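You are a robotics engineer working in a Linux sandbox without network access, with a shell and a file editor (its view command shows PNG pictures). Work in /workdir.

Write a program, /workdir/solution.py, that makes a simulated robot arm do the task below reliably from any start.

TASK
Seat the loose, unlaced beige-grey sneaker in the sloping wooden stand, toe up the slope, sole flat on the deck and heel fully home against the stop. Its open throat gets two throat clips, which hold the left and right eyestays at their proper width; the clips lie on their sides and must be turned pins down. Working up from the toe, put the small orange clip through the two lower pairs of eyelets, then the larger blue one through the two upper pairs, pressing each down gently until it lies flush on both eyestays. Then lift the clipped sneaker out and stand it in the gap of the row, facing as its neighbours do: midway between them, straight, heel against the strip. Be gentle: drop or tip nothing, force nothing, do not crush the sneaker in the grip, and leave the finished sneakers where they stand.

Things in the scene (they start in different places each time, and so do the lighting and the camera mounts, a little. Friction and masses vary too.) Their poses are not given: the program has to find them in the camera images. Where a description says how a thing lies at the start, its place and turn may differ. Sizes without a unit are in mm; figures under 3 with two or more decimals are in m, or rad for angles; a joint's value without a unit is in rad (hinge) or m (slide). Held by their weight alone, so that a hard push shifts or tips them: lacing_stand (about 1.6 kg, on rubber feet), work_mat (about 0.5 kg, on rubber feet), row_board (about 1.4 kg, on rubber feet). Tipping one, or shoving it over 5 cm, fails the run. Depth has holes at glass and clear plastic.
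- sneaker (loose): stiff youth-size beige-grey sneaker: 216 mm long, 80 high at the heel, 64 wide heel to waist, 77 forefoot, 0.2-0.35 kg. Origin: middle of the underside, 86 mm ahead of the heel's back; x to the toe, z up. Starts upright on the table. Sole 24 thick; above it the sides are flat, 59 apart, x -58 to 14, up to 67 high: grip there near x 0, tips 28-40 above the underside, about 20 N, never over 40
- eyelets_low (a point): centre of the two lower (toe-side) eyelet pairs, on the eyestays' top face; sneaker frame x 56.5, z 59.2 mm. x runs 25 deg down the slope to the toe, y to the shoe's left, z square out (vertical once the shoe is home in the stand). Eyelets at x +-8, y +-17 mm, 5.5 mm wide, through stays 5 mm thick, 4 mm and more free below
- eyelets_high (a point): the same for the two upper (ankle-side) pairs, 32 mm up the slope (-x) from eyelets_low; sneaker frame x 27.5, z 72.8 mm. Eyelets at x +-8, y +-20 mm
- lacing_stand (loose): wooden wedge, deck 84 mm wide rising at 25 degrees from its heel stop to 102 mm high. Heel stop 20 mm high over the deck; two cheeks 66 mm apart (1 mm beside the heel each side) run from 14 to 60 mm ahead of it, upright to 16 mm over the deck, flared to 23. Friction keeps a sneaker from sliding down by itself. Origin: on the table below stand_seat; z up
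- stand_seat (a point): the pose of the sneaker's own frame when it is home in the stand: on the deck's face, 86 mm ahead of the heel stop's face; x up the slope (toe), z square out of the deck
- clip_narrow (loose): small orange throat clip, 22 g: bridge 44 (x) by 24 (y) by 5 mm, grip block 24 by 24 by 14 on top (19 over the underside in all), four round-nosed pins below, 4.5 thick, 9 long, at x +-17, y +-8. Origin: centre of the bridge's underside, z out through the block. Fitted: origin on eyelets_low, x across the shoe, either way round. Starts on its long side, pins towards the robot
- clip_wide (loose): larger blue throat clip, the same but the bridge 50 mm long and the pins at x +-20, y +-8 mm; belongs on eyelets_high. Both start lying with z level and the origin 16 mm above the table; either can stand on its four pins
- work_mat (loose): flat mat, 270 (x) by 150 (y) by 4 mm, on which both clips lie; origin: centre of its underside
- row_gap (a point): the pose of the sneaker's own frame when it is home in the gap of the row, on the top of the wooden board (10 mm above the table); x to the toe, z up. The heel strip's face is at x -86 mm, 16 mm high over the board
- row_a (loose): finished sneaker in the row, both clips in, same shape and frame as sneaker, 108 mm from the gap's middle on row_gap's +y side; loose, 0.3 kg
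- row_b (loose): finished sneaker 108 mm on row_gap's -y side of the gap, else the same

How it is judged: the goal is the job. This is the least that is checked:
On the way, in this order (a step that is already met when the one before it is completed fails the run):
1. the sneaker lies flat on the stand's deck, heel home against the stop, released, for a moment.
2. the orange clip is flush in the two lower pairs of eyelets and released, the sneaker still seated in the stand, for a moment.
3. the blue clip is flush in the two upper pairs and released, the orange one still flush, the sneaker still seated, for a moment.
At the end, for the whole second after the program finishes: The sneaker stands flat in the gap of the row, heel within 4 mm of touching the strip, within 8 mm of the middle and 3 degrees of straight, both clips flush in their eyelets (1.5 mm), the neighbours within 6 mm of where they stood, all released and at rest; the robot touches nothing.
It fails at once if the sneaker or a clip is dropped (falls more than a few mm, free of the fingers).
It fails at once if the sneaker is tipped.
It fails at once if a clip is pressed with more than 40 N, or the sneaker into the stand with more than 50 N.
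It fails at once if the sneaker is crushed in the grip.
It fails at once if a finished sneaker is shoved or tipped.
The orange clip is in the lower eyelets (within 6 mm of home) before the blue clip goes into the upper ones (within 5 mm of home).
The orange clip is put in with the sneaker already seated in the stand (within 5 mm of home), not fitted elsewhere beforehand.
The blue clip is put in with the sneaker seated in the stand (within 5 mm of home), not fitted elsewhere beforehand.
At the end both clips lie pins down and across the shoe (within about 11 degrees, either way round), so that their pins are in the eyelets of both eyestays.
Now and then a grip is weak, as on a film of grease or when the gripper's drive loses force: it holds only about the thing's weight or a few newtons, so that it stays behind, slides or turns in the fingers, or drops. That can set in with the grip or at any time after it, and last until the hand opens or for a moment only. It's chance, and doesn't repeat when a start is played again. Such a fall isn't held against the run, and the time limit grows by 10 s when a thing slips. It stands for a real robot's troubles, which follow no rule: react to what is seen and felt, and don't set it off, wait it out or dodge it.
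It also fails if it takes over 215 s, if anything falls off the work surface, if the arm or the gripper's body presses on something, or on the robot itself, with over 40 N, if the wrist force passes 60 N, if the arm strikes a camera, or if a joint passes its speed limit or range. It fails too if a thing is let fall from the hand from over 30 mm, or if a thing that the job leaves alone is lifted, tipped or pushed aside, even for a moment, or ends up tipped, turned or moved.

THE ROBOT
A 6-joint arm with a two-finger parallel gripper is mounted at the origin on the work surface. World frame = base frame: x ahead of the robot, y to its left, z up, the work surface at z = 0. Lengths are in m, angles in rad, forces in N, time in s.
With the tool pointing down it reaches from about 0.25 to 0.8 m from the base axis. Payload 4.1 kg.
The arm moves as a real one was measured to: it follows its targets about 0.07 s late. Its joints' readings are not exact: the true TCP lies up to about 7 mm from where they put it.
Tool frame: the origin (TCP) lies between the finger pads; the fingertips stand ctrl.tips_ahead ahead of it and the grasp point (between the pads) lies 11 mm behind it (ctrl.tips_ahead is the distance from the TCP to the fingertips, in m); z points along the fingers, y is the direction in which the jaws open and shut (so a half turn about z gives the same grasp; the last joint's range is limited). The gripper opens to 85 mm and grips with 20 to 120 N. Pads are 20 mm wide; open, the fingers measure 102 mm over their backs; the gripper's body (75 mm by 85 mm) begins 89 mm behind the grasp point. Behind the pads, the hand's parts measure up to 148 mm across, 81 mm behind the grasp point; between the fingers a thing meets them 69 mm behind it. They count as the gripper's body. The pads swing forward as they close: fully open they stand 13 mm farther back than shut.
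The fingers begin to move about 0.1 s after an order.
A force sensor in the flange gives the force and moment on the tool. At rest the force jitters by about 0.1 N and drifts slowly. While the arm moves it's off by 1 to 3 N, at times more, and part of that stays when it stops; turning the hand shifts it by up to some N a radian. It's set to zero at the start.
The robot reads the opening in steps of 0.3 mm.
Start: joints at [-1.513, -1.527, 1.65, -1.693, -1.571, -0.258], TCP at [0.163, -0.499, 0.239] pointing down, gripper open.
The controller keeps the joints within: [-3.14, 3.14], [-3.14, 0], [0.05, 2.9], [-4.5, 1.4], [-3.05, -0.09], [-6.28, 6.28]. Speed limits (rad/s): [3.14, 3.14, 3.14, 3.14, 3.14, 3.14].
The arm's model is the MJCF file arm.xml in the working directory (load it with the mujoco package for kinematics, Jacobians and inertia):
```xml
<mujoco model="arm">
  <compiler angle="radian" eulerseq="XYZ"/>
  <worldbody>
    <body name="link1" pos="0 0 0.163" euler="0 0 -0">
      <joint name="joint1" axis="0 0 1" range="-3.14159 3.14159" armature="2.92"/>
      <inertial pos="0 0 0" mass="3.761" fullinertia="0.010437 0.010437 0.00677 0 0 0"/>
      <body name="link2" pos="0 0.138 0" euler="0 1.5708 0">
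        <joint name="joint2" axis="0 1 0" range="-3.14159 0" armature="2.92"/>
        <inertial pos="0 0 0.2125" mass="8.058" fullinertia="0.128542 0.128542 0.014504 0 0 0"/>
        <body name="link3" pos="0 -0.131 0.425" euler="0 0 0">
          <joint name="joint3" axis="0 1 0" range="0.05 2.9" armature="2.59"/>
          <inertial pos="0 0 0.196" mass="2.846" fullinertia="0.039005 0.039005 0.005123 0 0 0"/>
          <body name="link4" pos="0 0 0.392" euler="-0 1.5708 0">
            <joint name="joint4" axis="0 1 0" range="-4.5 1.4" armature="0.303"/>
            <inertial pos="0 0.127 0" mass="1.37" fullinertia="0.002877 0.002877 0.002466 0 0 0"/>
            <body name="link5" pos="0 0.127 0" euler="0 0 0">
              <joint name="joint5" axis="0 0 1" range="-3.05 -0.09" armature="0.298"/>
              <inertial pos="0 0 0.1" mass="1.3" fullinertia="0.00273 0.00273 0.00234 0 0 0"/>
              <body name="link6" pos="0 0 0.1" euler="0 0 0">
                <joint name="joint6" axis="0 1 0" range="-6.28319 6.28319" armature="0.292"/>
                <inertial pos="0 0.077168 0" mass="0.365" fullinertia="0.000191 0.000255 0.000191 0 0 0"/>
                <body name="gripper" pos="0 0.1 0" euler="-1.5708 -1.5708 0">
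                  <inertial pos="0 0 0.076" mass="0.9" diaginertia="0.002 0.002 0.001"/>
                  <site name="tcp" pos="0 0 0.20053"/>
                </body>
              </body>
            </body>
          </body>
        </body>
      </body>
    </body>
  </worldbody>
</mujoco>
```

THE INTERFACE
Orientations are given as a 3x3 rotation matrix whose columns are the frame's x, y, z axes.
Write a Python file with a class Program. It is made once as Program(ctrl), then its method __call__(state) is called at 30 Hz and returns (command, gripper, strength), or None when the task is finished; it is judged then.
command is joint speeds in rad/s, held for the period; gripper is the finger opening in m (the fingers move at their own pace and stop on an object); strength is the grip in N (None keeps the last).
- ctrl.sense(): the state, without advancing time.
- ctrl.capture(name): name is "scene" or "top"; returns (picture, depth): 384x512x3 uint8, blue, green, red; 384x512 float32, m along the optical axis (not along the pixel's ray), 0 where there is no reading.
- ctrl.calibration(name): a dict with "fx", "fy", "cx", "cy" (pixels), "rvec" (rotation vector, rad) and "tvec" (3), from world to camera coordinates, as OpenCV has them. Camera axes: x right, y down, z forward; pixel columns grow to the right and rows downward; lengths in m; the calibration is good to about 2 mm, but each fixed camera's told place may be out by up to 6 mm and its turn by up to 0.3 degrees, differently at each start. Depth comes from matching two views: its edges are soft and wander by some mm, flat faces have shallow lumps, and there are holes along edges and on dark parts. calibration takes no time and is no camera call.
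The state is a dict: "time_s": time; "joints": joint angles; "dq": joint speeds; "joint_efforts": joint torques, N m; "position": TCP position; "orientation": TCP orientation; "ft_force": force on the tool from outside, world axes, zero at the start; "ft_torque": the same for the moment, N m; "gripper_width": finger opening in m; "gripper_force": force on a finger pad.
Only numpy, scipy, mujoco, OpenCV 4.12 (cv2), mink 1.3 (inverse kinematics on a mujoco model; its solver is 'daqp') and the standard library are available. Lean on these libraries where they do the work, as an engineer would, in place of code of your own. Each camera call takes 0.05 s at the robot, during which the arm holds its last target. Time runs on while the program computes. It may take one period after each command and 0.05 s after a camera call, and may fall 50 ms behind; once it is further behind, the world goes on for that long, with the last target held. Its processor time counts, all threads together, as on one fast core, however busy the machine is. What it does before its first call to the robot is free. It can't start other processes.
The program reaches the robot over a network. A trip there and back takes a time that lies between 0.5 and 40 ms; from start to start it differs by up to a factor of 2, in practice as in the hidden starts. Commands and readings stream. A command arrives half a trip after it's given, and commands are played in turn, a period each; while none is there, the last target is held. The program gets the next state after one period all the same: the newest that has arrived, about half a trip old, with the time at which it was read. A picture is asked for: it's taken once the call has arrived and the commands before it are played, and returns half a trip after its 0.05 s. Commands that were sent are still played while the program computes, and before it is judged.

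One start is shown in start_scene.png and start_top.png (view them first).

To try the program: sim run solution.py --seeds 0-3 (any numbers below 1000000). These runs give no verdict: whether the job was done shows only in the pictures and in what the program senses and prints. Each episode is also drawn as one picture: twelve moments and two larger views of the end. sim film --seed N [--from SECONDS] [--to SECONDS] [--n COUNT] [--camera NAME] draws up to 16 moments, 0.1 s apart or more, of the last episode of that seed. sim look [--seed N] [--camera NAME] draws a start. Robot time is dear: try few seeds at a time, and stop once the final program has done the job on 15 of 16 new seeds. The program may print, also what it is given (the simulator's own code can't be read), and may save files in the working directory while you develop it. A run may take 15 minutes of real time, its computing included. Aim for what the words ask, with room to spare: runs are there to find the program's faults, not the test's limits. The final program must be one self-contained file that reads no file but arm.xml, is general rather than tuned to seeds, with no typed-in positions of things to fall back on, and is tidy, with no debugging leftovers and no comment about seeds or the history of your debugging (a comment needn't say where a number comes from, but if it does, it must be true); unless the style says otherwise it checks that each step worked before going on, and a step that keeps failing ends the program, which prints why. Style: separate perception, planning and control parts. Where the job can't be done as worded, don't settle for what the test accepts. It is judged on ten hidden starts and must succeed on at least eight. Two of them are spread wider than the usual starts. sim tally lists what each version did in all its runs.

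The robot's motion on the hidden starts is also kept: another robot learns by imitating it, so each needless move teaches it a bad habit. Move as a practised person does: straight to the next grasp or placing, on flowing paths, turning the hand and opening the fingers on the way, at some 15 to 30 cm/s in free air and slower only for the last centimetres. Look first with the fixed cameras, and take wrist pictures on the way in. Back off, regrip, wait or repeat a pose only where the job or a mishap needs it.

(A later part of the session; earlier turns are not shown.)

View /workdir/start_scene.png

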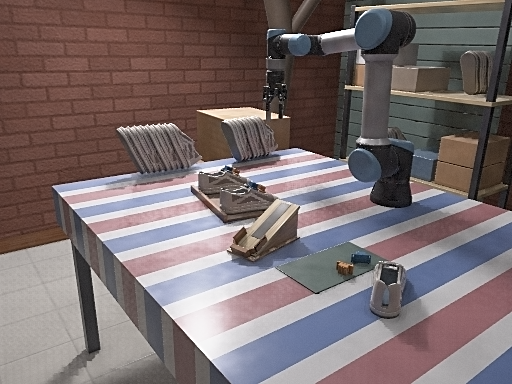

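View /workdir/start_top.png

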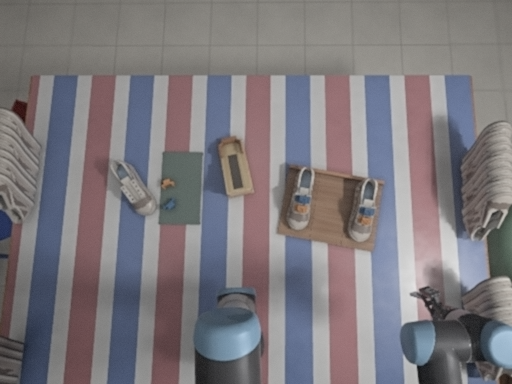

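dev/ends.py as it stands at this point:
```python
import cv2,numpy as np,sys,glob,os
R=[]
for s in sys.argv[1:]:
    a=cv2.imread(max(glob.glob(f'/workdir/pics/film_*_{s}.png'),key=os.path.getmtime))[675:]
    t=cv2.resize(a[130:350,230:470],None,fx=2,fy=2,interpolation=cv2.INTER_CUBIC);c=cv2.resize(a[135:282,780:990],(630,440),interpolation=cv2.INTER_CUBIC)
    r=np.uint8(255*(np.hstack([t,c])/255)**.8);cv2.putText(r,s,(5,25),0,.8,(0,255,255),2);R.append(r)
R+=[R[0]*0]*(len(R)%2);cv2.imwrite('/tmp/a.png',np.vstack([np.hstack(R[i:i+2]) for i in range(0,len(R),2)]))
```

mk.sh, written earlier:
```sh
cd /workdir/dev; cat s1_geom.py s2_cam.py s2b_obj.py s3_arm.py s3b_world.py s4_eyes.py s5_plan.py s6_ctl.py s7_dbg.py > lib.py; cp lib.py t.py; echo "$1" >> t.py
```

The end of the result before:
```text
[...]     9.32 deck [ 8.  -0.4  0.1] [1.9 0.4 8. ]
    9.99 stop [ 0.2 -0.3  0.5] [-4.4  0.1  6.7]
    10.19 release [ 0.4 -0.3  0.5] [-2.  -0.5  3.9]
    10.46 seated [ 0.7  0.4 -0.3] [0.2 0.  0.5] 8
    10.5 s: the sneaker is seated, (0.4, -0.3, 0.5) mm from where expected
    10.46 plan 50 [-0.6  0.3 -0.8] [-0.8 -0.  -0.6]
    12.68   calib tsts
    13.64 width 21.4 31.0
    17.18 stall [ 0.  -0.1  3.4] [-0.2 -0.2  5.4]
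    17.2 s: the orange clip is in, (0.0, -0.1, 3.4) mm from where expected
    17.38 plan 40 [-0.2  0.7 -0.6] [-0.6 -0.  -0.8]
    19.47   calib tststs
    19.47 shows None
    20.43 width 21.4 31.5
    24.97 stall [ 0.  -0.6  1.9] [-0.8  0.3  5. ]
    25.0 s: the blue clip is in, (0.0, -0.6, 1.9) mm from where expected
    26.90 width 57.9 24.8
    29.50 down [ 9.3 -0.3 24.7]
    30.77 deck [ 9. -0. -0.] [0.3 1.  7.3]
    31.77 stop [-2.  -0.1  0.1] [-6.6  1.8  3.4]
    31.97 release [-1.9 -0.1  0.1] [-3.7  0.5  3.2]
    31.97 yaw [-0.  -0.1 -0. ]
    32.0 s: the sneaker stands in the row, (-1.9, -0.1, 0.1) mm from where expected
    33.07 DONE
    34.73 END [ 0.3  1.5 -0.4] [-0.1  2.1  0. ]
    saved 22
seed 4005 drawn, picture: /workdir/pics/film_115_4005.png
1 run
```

```bash
cd /workdir/dev; sh mk.sh '
_grip = Job.grip
WRONG = {ORANGE: pose((0, 0, -.0075))}
def grip(self, thing, *a):
    yield from _grip(self, thing, *a)
    if thing in WRONG: self.hold.grasp = WRONG.pop(thing) @ self.hold.grasp
Job.grip = grip
_fit = Job.fit_clip
def fit(self, c):
    yield from _fit(self, c)
    if self.world.fitted: raise StepFailed("enough")
Job.fit_clip = fit'
cd ..; sim run dev/t.py --seeds 4005 | tail -n +12; sim tally | tail -2
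```

```text
    9.98 stop [ 0.2 -0.4  0.4] [-4.5 -0.   7.3]
    10.18 release [ 0.3 -0.3  0.4] [-2.1 -0.7  3.6]
    10.45 seated [ 0.4  0.5 -0.2] [-0.4 -0.  -0.9] 8
    10.4 s: the sneaker is seated, (0.3, -0.3, 0.4) mm from where expected
    10.45 plan 50 [-0.6  0.3 -0.8] [-0.8  0.  -0.6]
    12.66   calib tsts
    13.66 width 21.4 30.9
    17.06 stall [-0.1 -0.4  8.8] [-0.5  0.3  4.9]
    While fitting the orange clip: the pins are caught, but the clip is not down
    17.69 recover
    22.39   clipfit [179, 431, 547, 240, 415, 430]
    22.39   found orange [451.  197.5  13. ] [0. 0. 1.] [-0.3 -0.3 -7. ]
    22.39 again [ 0.4  0.5 -0.2] 8
    22.39 plan 5 [-0.1  0.  -1. ] [-0.1  0.  -1. ]
    24.65   calib tstss
    25.62 width 21.8 31.7
    28.88 stall [0.1 0.3 0.5] [-0.1  0.7  5. ]
    28.9 s: the orange clip is in, (0.1, 0.3, 0.5) mm from where expected
    Stopped: enough
    saved 23
seed 4005 drawn, picture: /workdir/pics/film_116_4005.png
1 run
version 23, dev/t.py: 1 runs, on seeds 4005; peak wrist force 13 N, highest fall 0 mm, largest shift of a thing to be left alone 0 mm
The program as it stands hasn't run.
```

```bash
cd /workdir; sim run solution.py --seeds 5001-5004 | grep -v -e drawn -e printed; python dev/ends.py 5001 5002 5003 5004
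```

View /tmp/a.png

```text
seed 5001: ran (39.26 s, 0.35 s of it while the program computed)
  peaks (forces smoothed over 0.04 s; joint_speed as a share of its limit): {'wrist_N': 8.19, 'joint_speed': 0.55}
    15.4 s: the sneaker is seated, (-0.5, -0.3, -0.7) mm from where expected
    22.4 s: the orange clip is in, (-0.1, -0.0, 1.5) mm from where expected
    30.0 s: the blue clip is in, (0.0, -0.2, 1.7) mm from where expected
    36.9 s: the sneaker stands in the row, (-0.4, -0.2, -0.6) mm from where expected
seed 5002: ran (40.42 s, 0.82 s of it while the program computed)
  peaks (forces smoothed over 0.04 s; joint_speed as a share of its limit): {'wrist_N': 14.34, 'joint_speed': 0.54}
    10.6 s: the sneaker is seated, (1.0, 0.2, 1.2) mm from where expected
    While fitting the orange clip: the grip gave way
    23.7 s: the orange clip is in, (-0.3, -0.8, 2.9) mm from where expected
    30.9 s: the blue clip is in, (0.0, 0.2, -0.3) mm from where expected
    38.0 s: the sneaker stands in the row, (0.8, -0.1, -0.1) mm from where expected
seed 5003: ran (34.08 s, 0.4 s of it while the program computed)
  peaks (forces smoothed over 0.04 s; joint_speed as a share of its limit): {'wrist_N': 7.44, 'joint_speed': 0.54}
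    10.3 s: the sneaker is seated, (0.9, 0.2, 1.0) mm from where expected
    17.3 s: the orange clip is in, (0.1, -0.9, 1.8) mm from where expected
    25.0 s: the blue clip is in, (0.1, -0.7, 1.4) mm from where expected
    31.7 s: the sneaker stands in the row, (1.4, -0.1, -0.2) mm from where expected
seed 5004: ran (34.63 s, 0.45 s of it while the program computed)
  peaks (forces smoothed over 0.04 s; joint_speed as a share of its limit): {'wrist_N': 7.02, 'joint_speed': 0.54}
    10.4 s: the sneaker is seated, (1.1, -0.2, 1.7) mm from where expected
    18.0 s: the orange clip is in, (-0.0, -0.7, 1.2) mm from where expected
    25.1 s: the blue clip is in, (-0.0, -0.6, -0.4) mm from where expected
    32.2 s: the sneaker stands in the row, (0.9, 0.0, 0.1) mm from where expected
4 run
```

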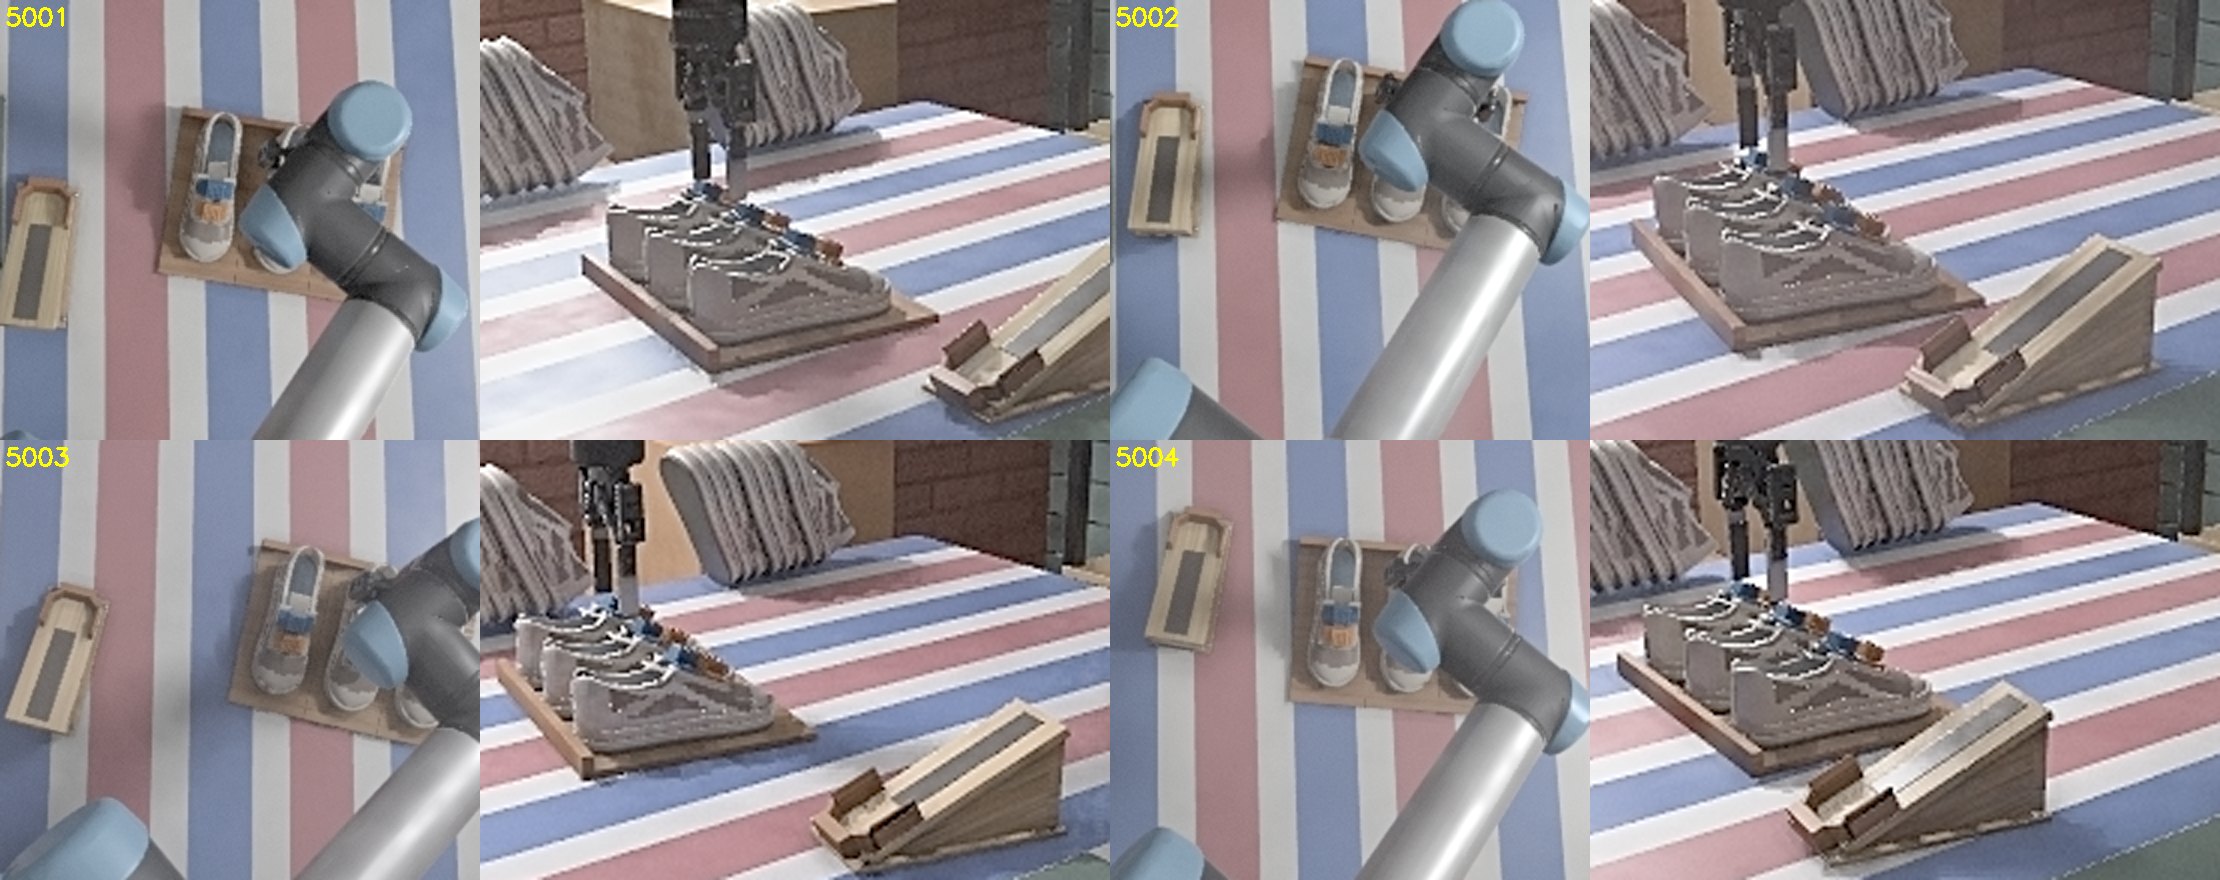

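```bash
cd /workdir; sim film --seed 5001 --from 7.5 --to 15 --n 12 --camera scene; python -c "
import cv2,numpy as np,glob,os
a=cv2.imread(max(glob.glob('pics/part_*5001.png'),key=os.path.getmtime));print(a.shape);W=a.shape[1]//4;H=W*3//4
T=[cv2.resize(a[j*H:(j+1)*H,i*W:(i+1)*W][int(H*.36):int(H*.68),int(W*.45):int(W*.72)],(400,356),interpolation=cv2.INTER_CUBIC) for j in range(3) for i in range(4)]
cv2.imwrite('/tmp/b.png',np.vstack([np.hstack(T[i:i+4]) for i in(0,4,8)]))"; sim run solution.py --seeds 5005-5008 | grep -v -e drawn -e printed; python dev/ends.py 5005 5006 5007 5008
```

View /tmp/b.png

View /tmp/a.png

```text
picture: /workdir/pics/part_2_5001.png
(675, 1200, 3)
seed 5005: ran (34.64 s, 0.37 s of it while the program computed)
  peaks (forces smoothed over 0.04 s; joint_speed as a share of its limit): {'wrist_N': 10.68, 'joint_speed': 0.54}
    11.2 s: the sneaker is seated, (-0.0, -1.1, 0.4) mm from where expected
    18.9 s: the orange clip is in, (0.0, -1.4, 2.4) mm from where expected
    25.8 s: the blue clip is in, (0.0, 1.2, 2.8) mm from where expected
    32.2 s: the sneaker stands in the row, (-0.1, -0.1, 0.4) mm from where expected
seed 5006: ran (36.31 s, 0.43 s of it while the program computed)
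  peaks (forces smoothed over 0.04 s; joint_speed as a share of its limit): {'wrist_N': 6.06, 'joint_speed': 0.55}
    10.6 s: the sneaker is seated, (1.5, -0.4, 1.9) mm from where expected
    17.7 s: the orange clip is in, (-0.0, -1.0, -1.5) mm from where expected
    26.3 s: the blue clip is in, (0.4, -3.0, 3.5) mm from where expected
    33.9 s: the sneaker stands in the row, (0.2, -0.1, -0.9) mm from where expected
seed 5007: ran (41.75 s, 0.79 s of it while the program computed)
  peaks (forces smoothed over 0.04 s; joint_speed as a share of its limit): {'wrist_N': 10.39, 'joint_speed': 0.54}
    10.9 s: the sneaker is seated, (0.9, -0.7, 1.7) mm from where expected
    While fitting the orange clip: the grip gave way
    24.8 s: the orange clip is in, (0.0, -0.5, 0.9) mm from where expected
    32.2 s: the blue clip is in, (-0.1, -0.0, 1.3) mm from where expected
    39.4 s: the sneaker stands in the row, (1.5, -0.1, 0.4) mm from where expected
seed 5008: ran (34.83 s, 0.38 s of it while the program computed)
  peaks (forces smoothed over 0.04 s; joint_speed as a share of its limit): {'wrist_N': 8.08, 'joint_speed': 0.54}
    10.9 s: the sneaker is seated, (0.1, -1.1, 1.0) mm from where expected
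    18.2 s: the orange clip is in, (-0.1, -0.4, 1.0) mm from where expected
    26.0 s: the blue clip is in, (-0.3, -0.1, -0.2) mm from where expected
    32.4 s: the sneaker stands in the row, (0.3, -0.1, 0.0) mm from where expected
4 run
```

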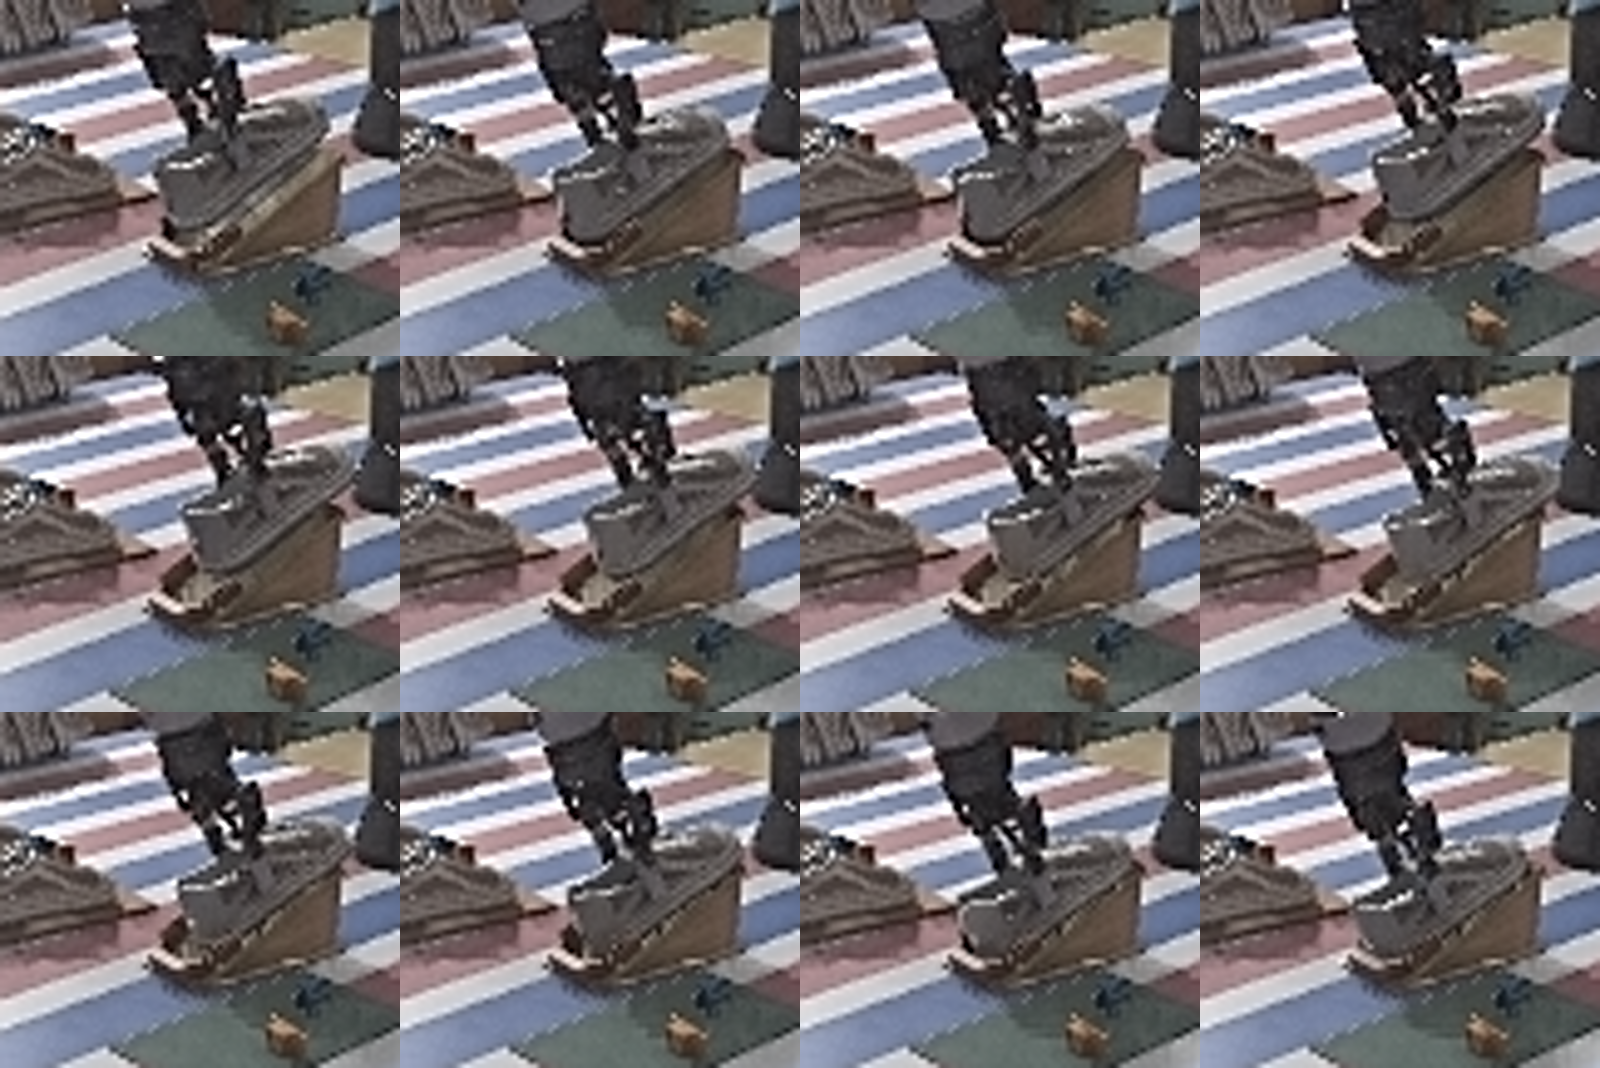

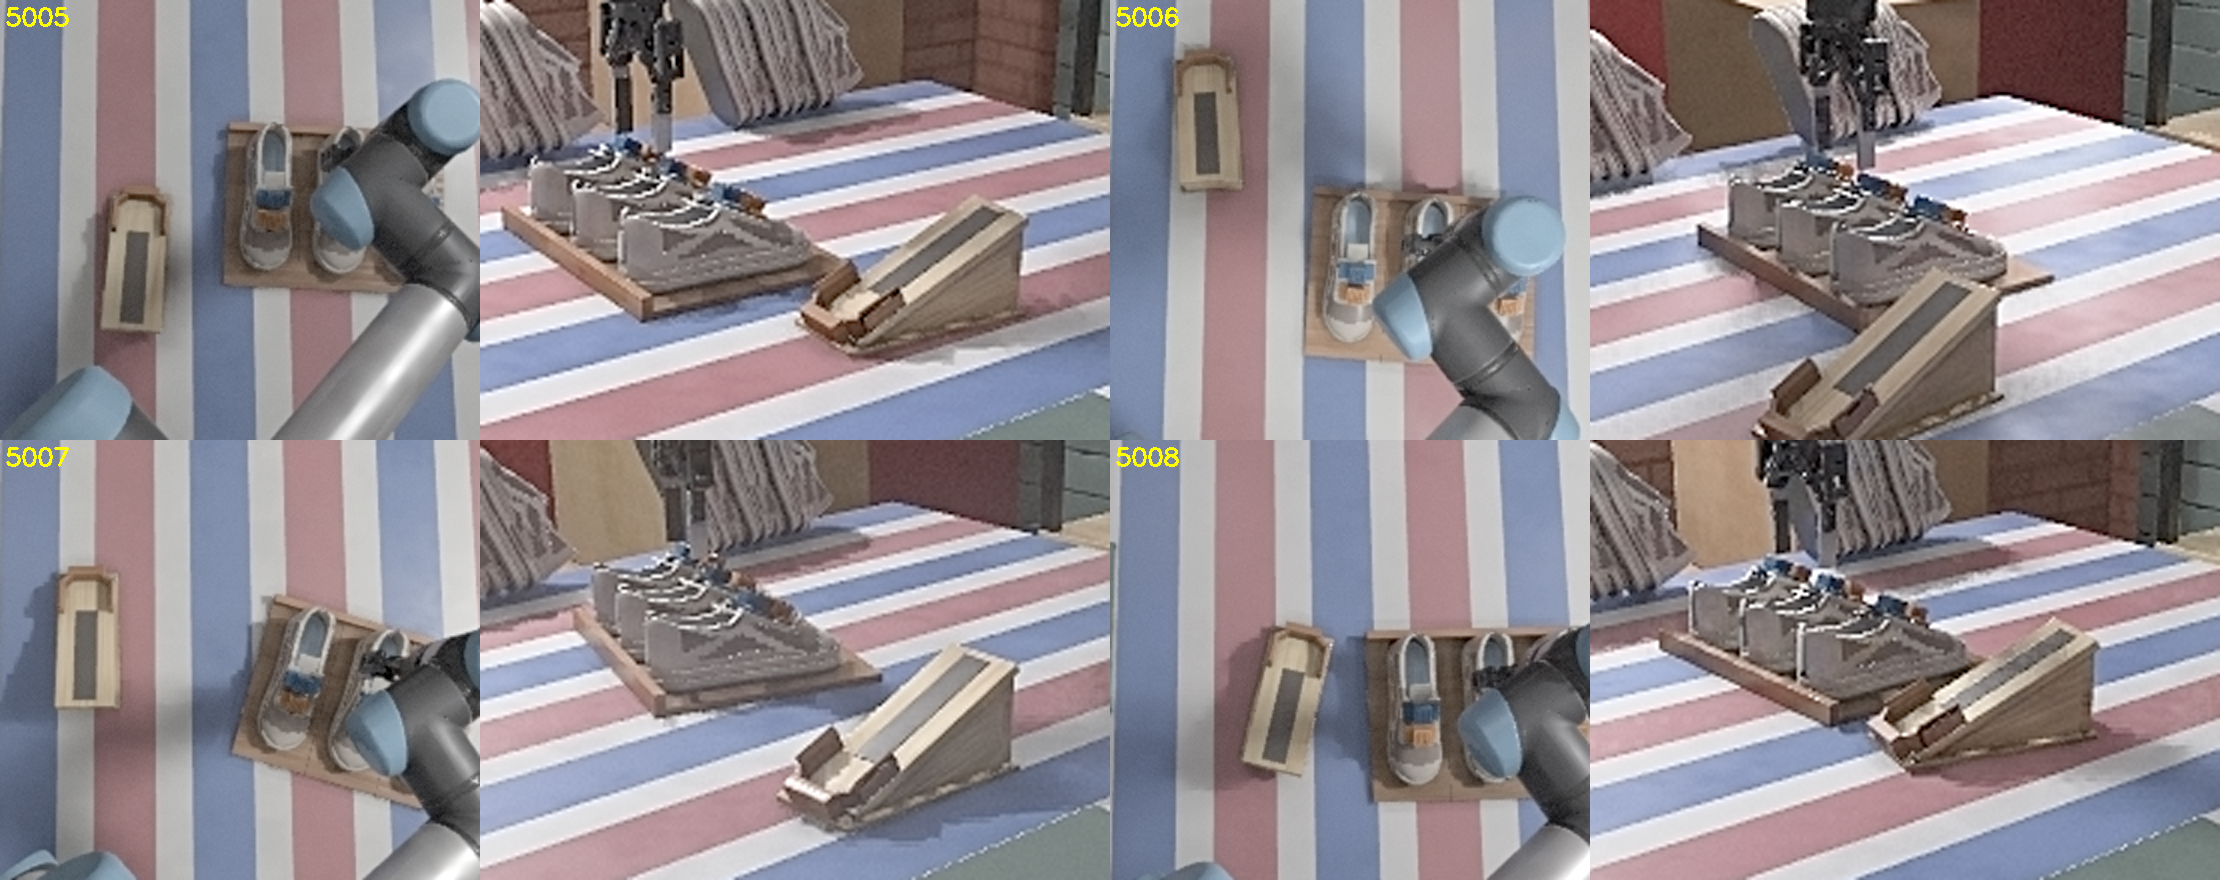

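```bash
cd /workdir; sim run solution.py --seeds 5009-5012 | grep -v -e drawn -e printed; python dev/ends.py 5009 5010 5011 5012
```

View /tmp/a.png

```text
seed 5009: ran (34.07 s, 0.33 s of it while the program computed)
  peaks (forces smoothed over 0.04 s; joint_speed as a share of its limit): {'wrist_N': 7.64, 'joint_speed': 0.54}
    10.7 s: the sneaker is seated, (-1.2, 0.3, 0.2) mm from where expected
    17.7 s: the orange clip is in, (0.0, -1.5, 2.7) mm from where expected
    25.0 s: the blue clip is in, (0.1, -0.8, 2.5) mm from where expected
    31.7 s: the sneaker stands in the row, (-1.7, -0.2, 0.1) mm from where expected
seed 5010: ran (38.15 s, 0.57 s of it while the program computed)
  peaks (forces smoothed over 0.04 s; joint_speed as a share of its limit): {'wrist_N': 13.49, 'joint_speed': 0.55}
    10.0 s: the sneaker is seated, (1.9, -0.3, 1.7) mm from where expected
    17.1 s: the orange clip is in, (-0.0, -0.9, -1.0) mm from where expected
    28.4 s: the blue clip is in, (0.0, -0.2, 1.9) mm from where expected
    35.8 s: the sneaker stands in the row, (-0.1, 0.1, -0.6) mm from where expected
seed 5011: ran (34.18 s, 0.4 s of it while the program computed)
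  peaks (forces smoothed over 0.04 s; joint_speed as a share of its limit): {'wrist_N': 8.18, 'joint_speed': 0.54}
    10.3 s: the sneaker is seated, (1.8, 0.6, 0.9) mm from where expected
    17.6 s: the orange clip is in, (-0.0, -0.9, 1.4) mm from where expected
    25.3 s: the blue clip is in, (-0.1, -0.4, 0.5) mm from where expected
    31.8 s: the sneaker stands in the row, (-0.7, -0.2, -0.3) mm from where expected
seed 5012: ran (33.95 s, 0.38 s of it while the program computed)
  peaks (forces smoothed over 0.04 s; joint_speed as a share of its limit): {'wrist_N': 8.16, 'joint_speed': 0.54}
    10.9 s: the sneaker is seated, (-0.0, 0.2, 1.1) mm from where expected
    18.1 s: the orange clip is in, (0.1, -0.7, 0.6) mm from where expected
    24.9 s: the blue clip is in, (0.0, -0.0, 0.2) mm from where expected
    31.6 s: the sneaker stands in the row, (0.3, -0.1, -0.3) mm from where expected
4 run
```

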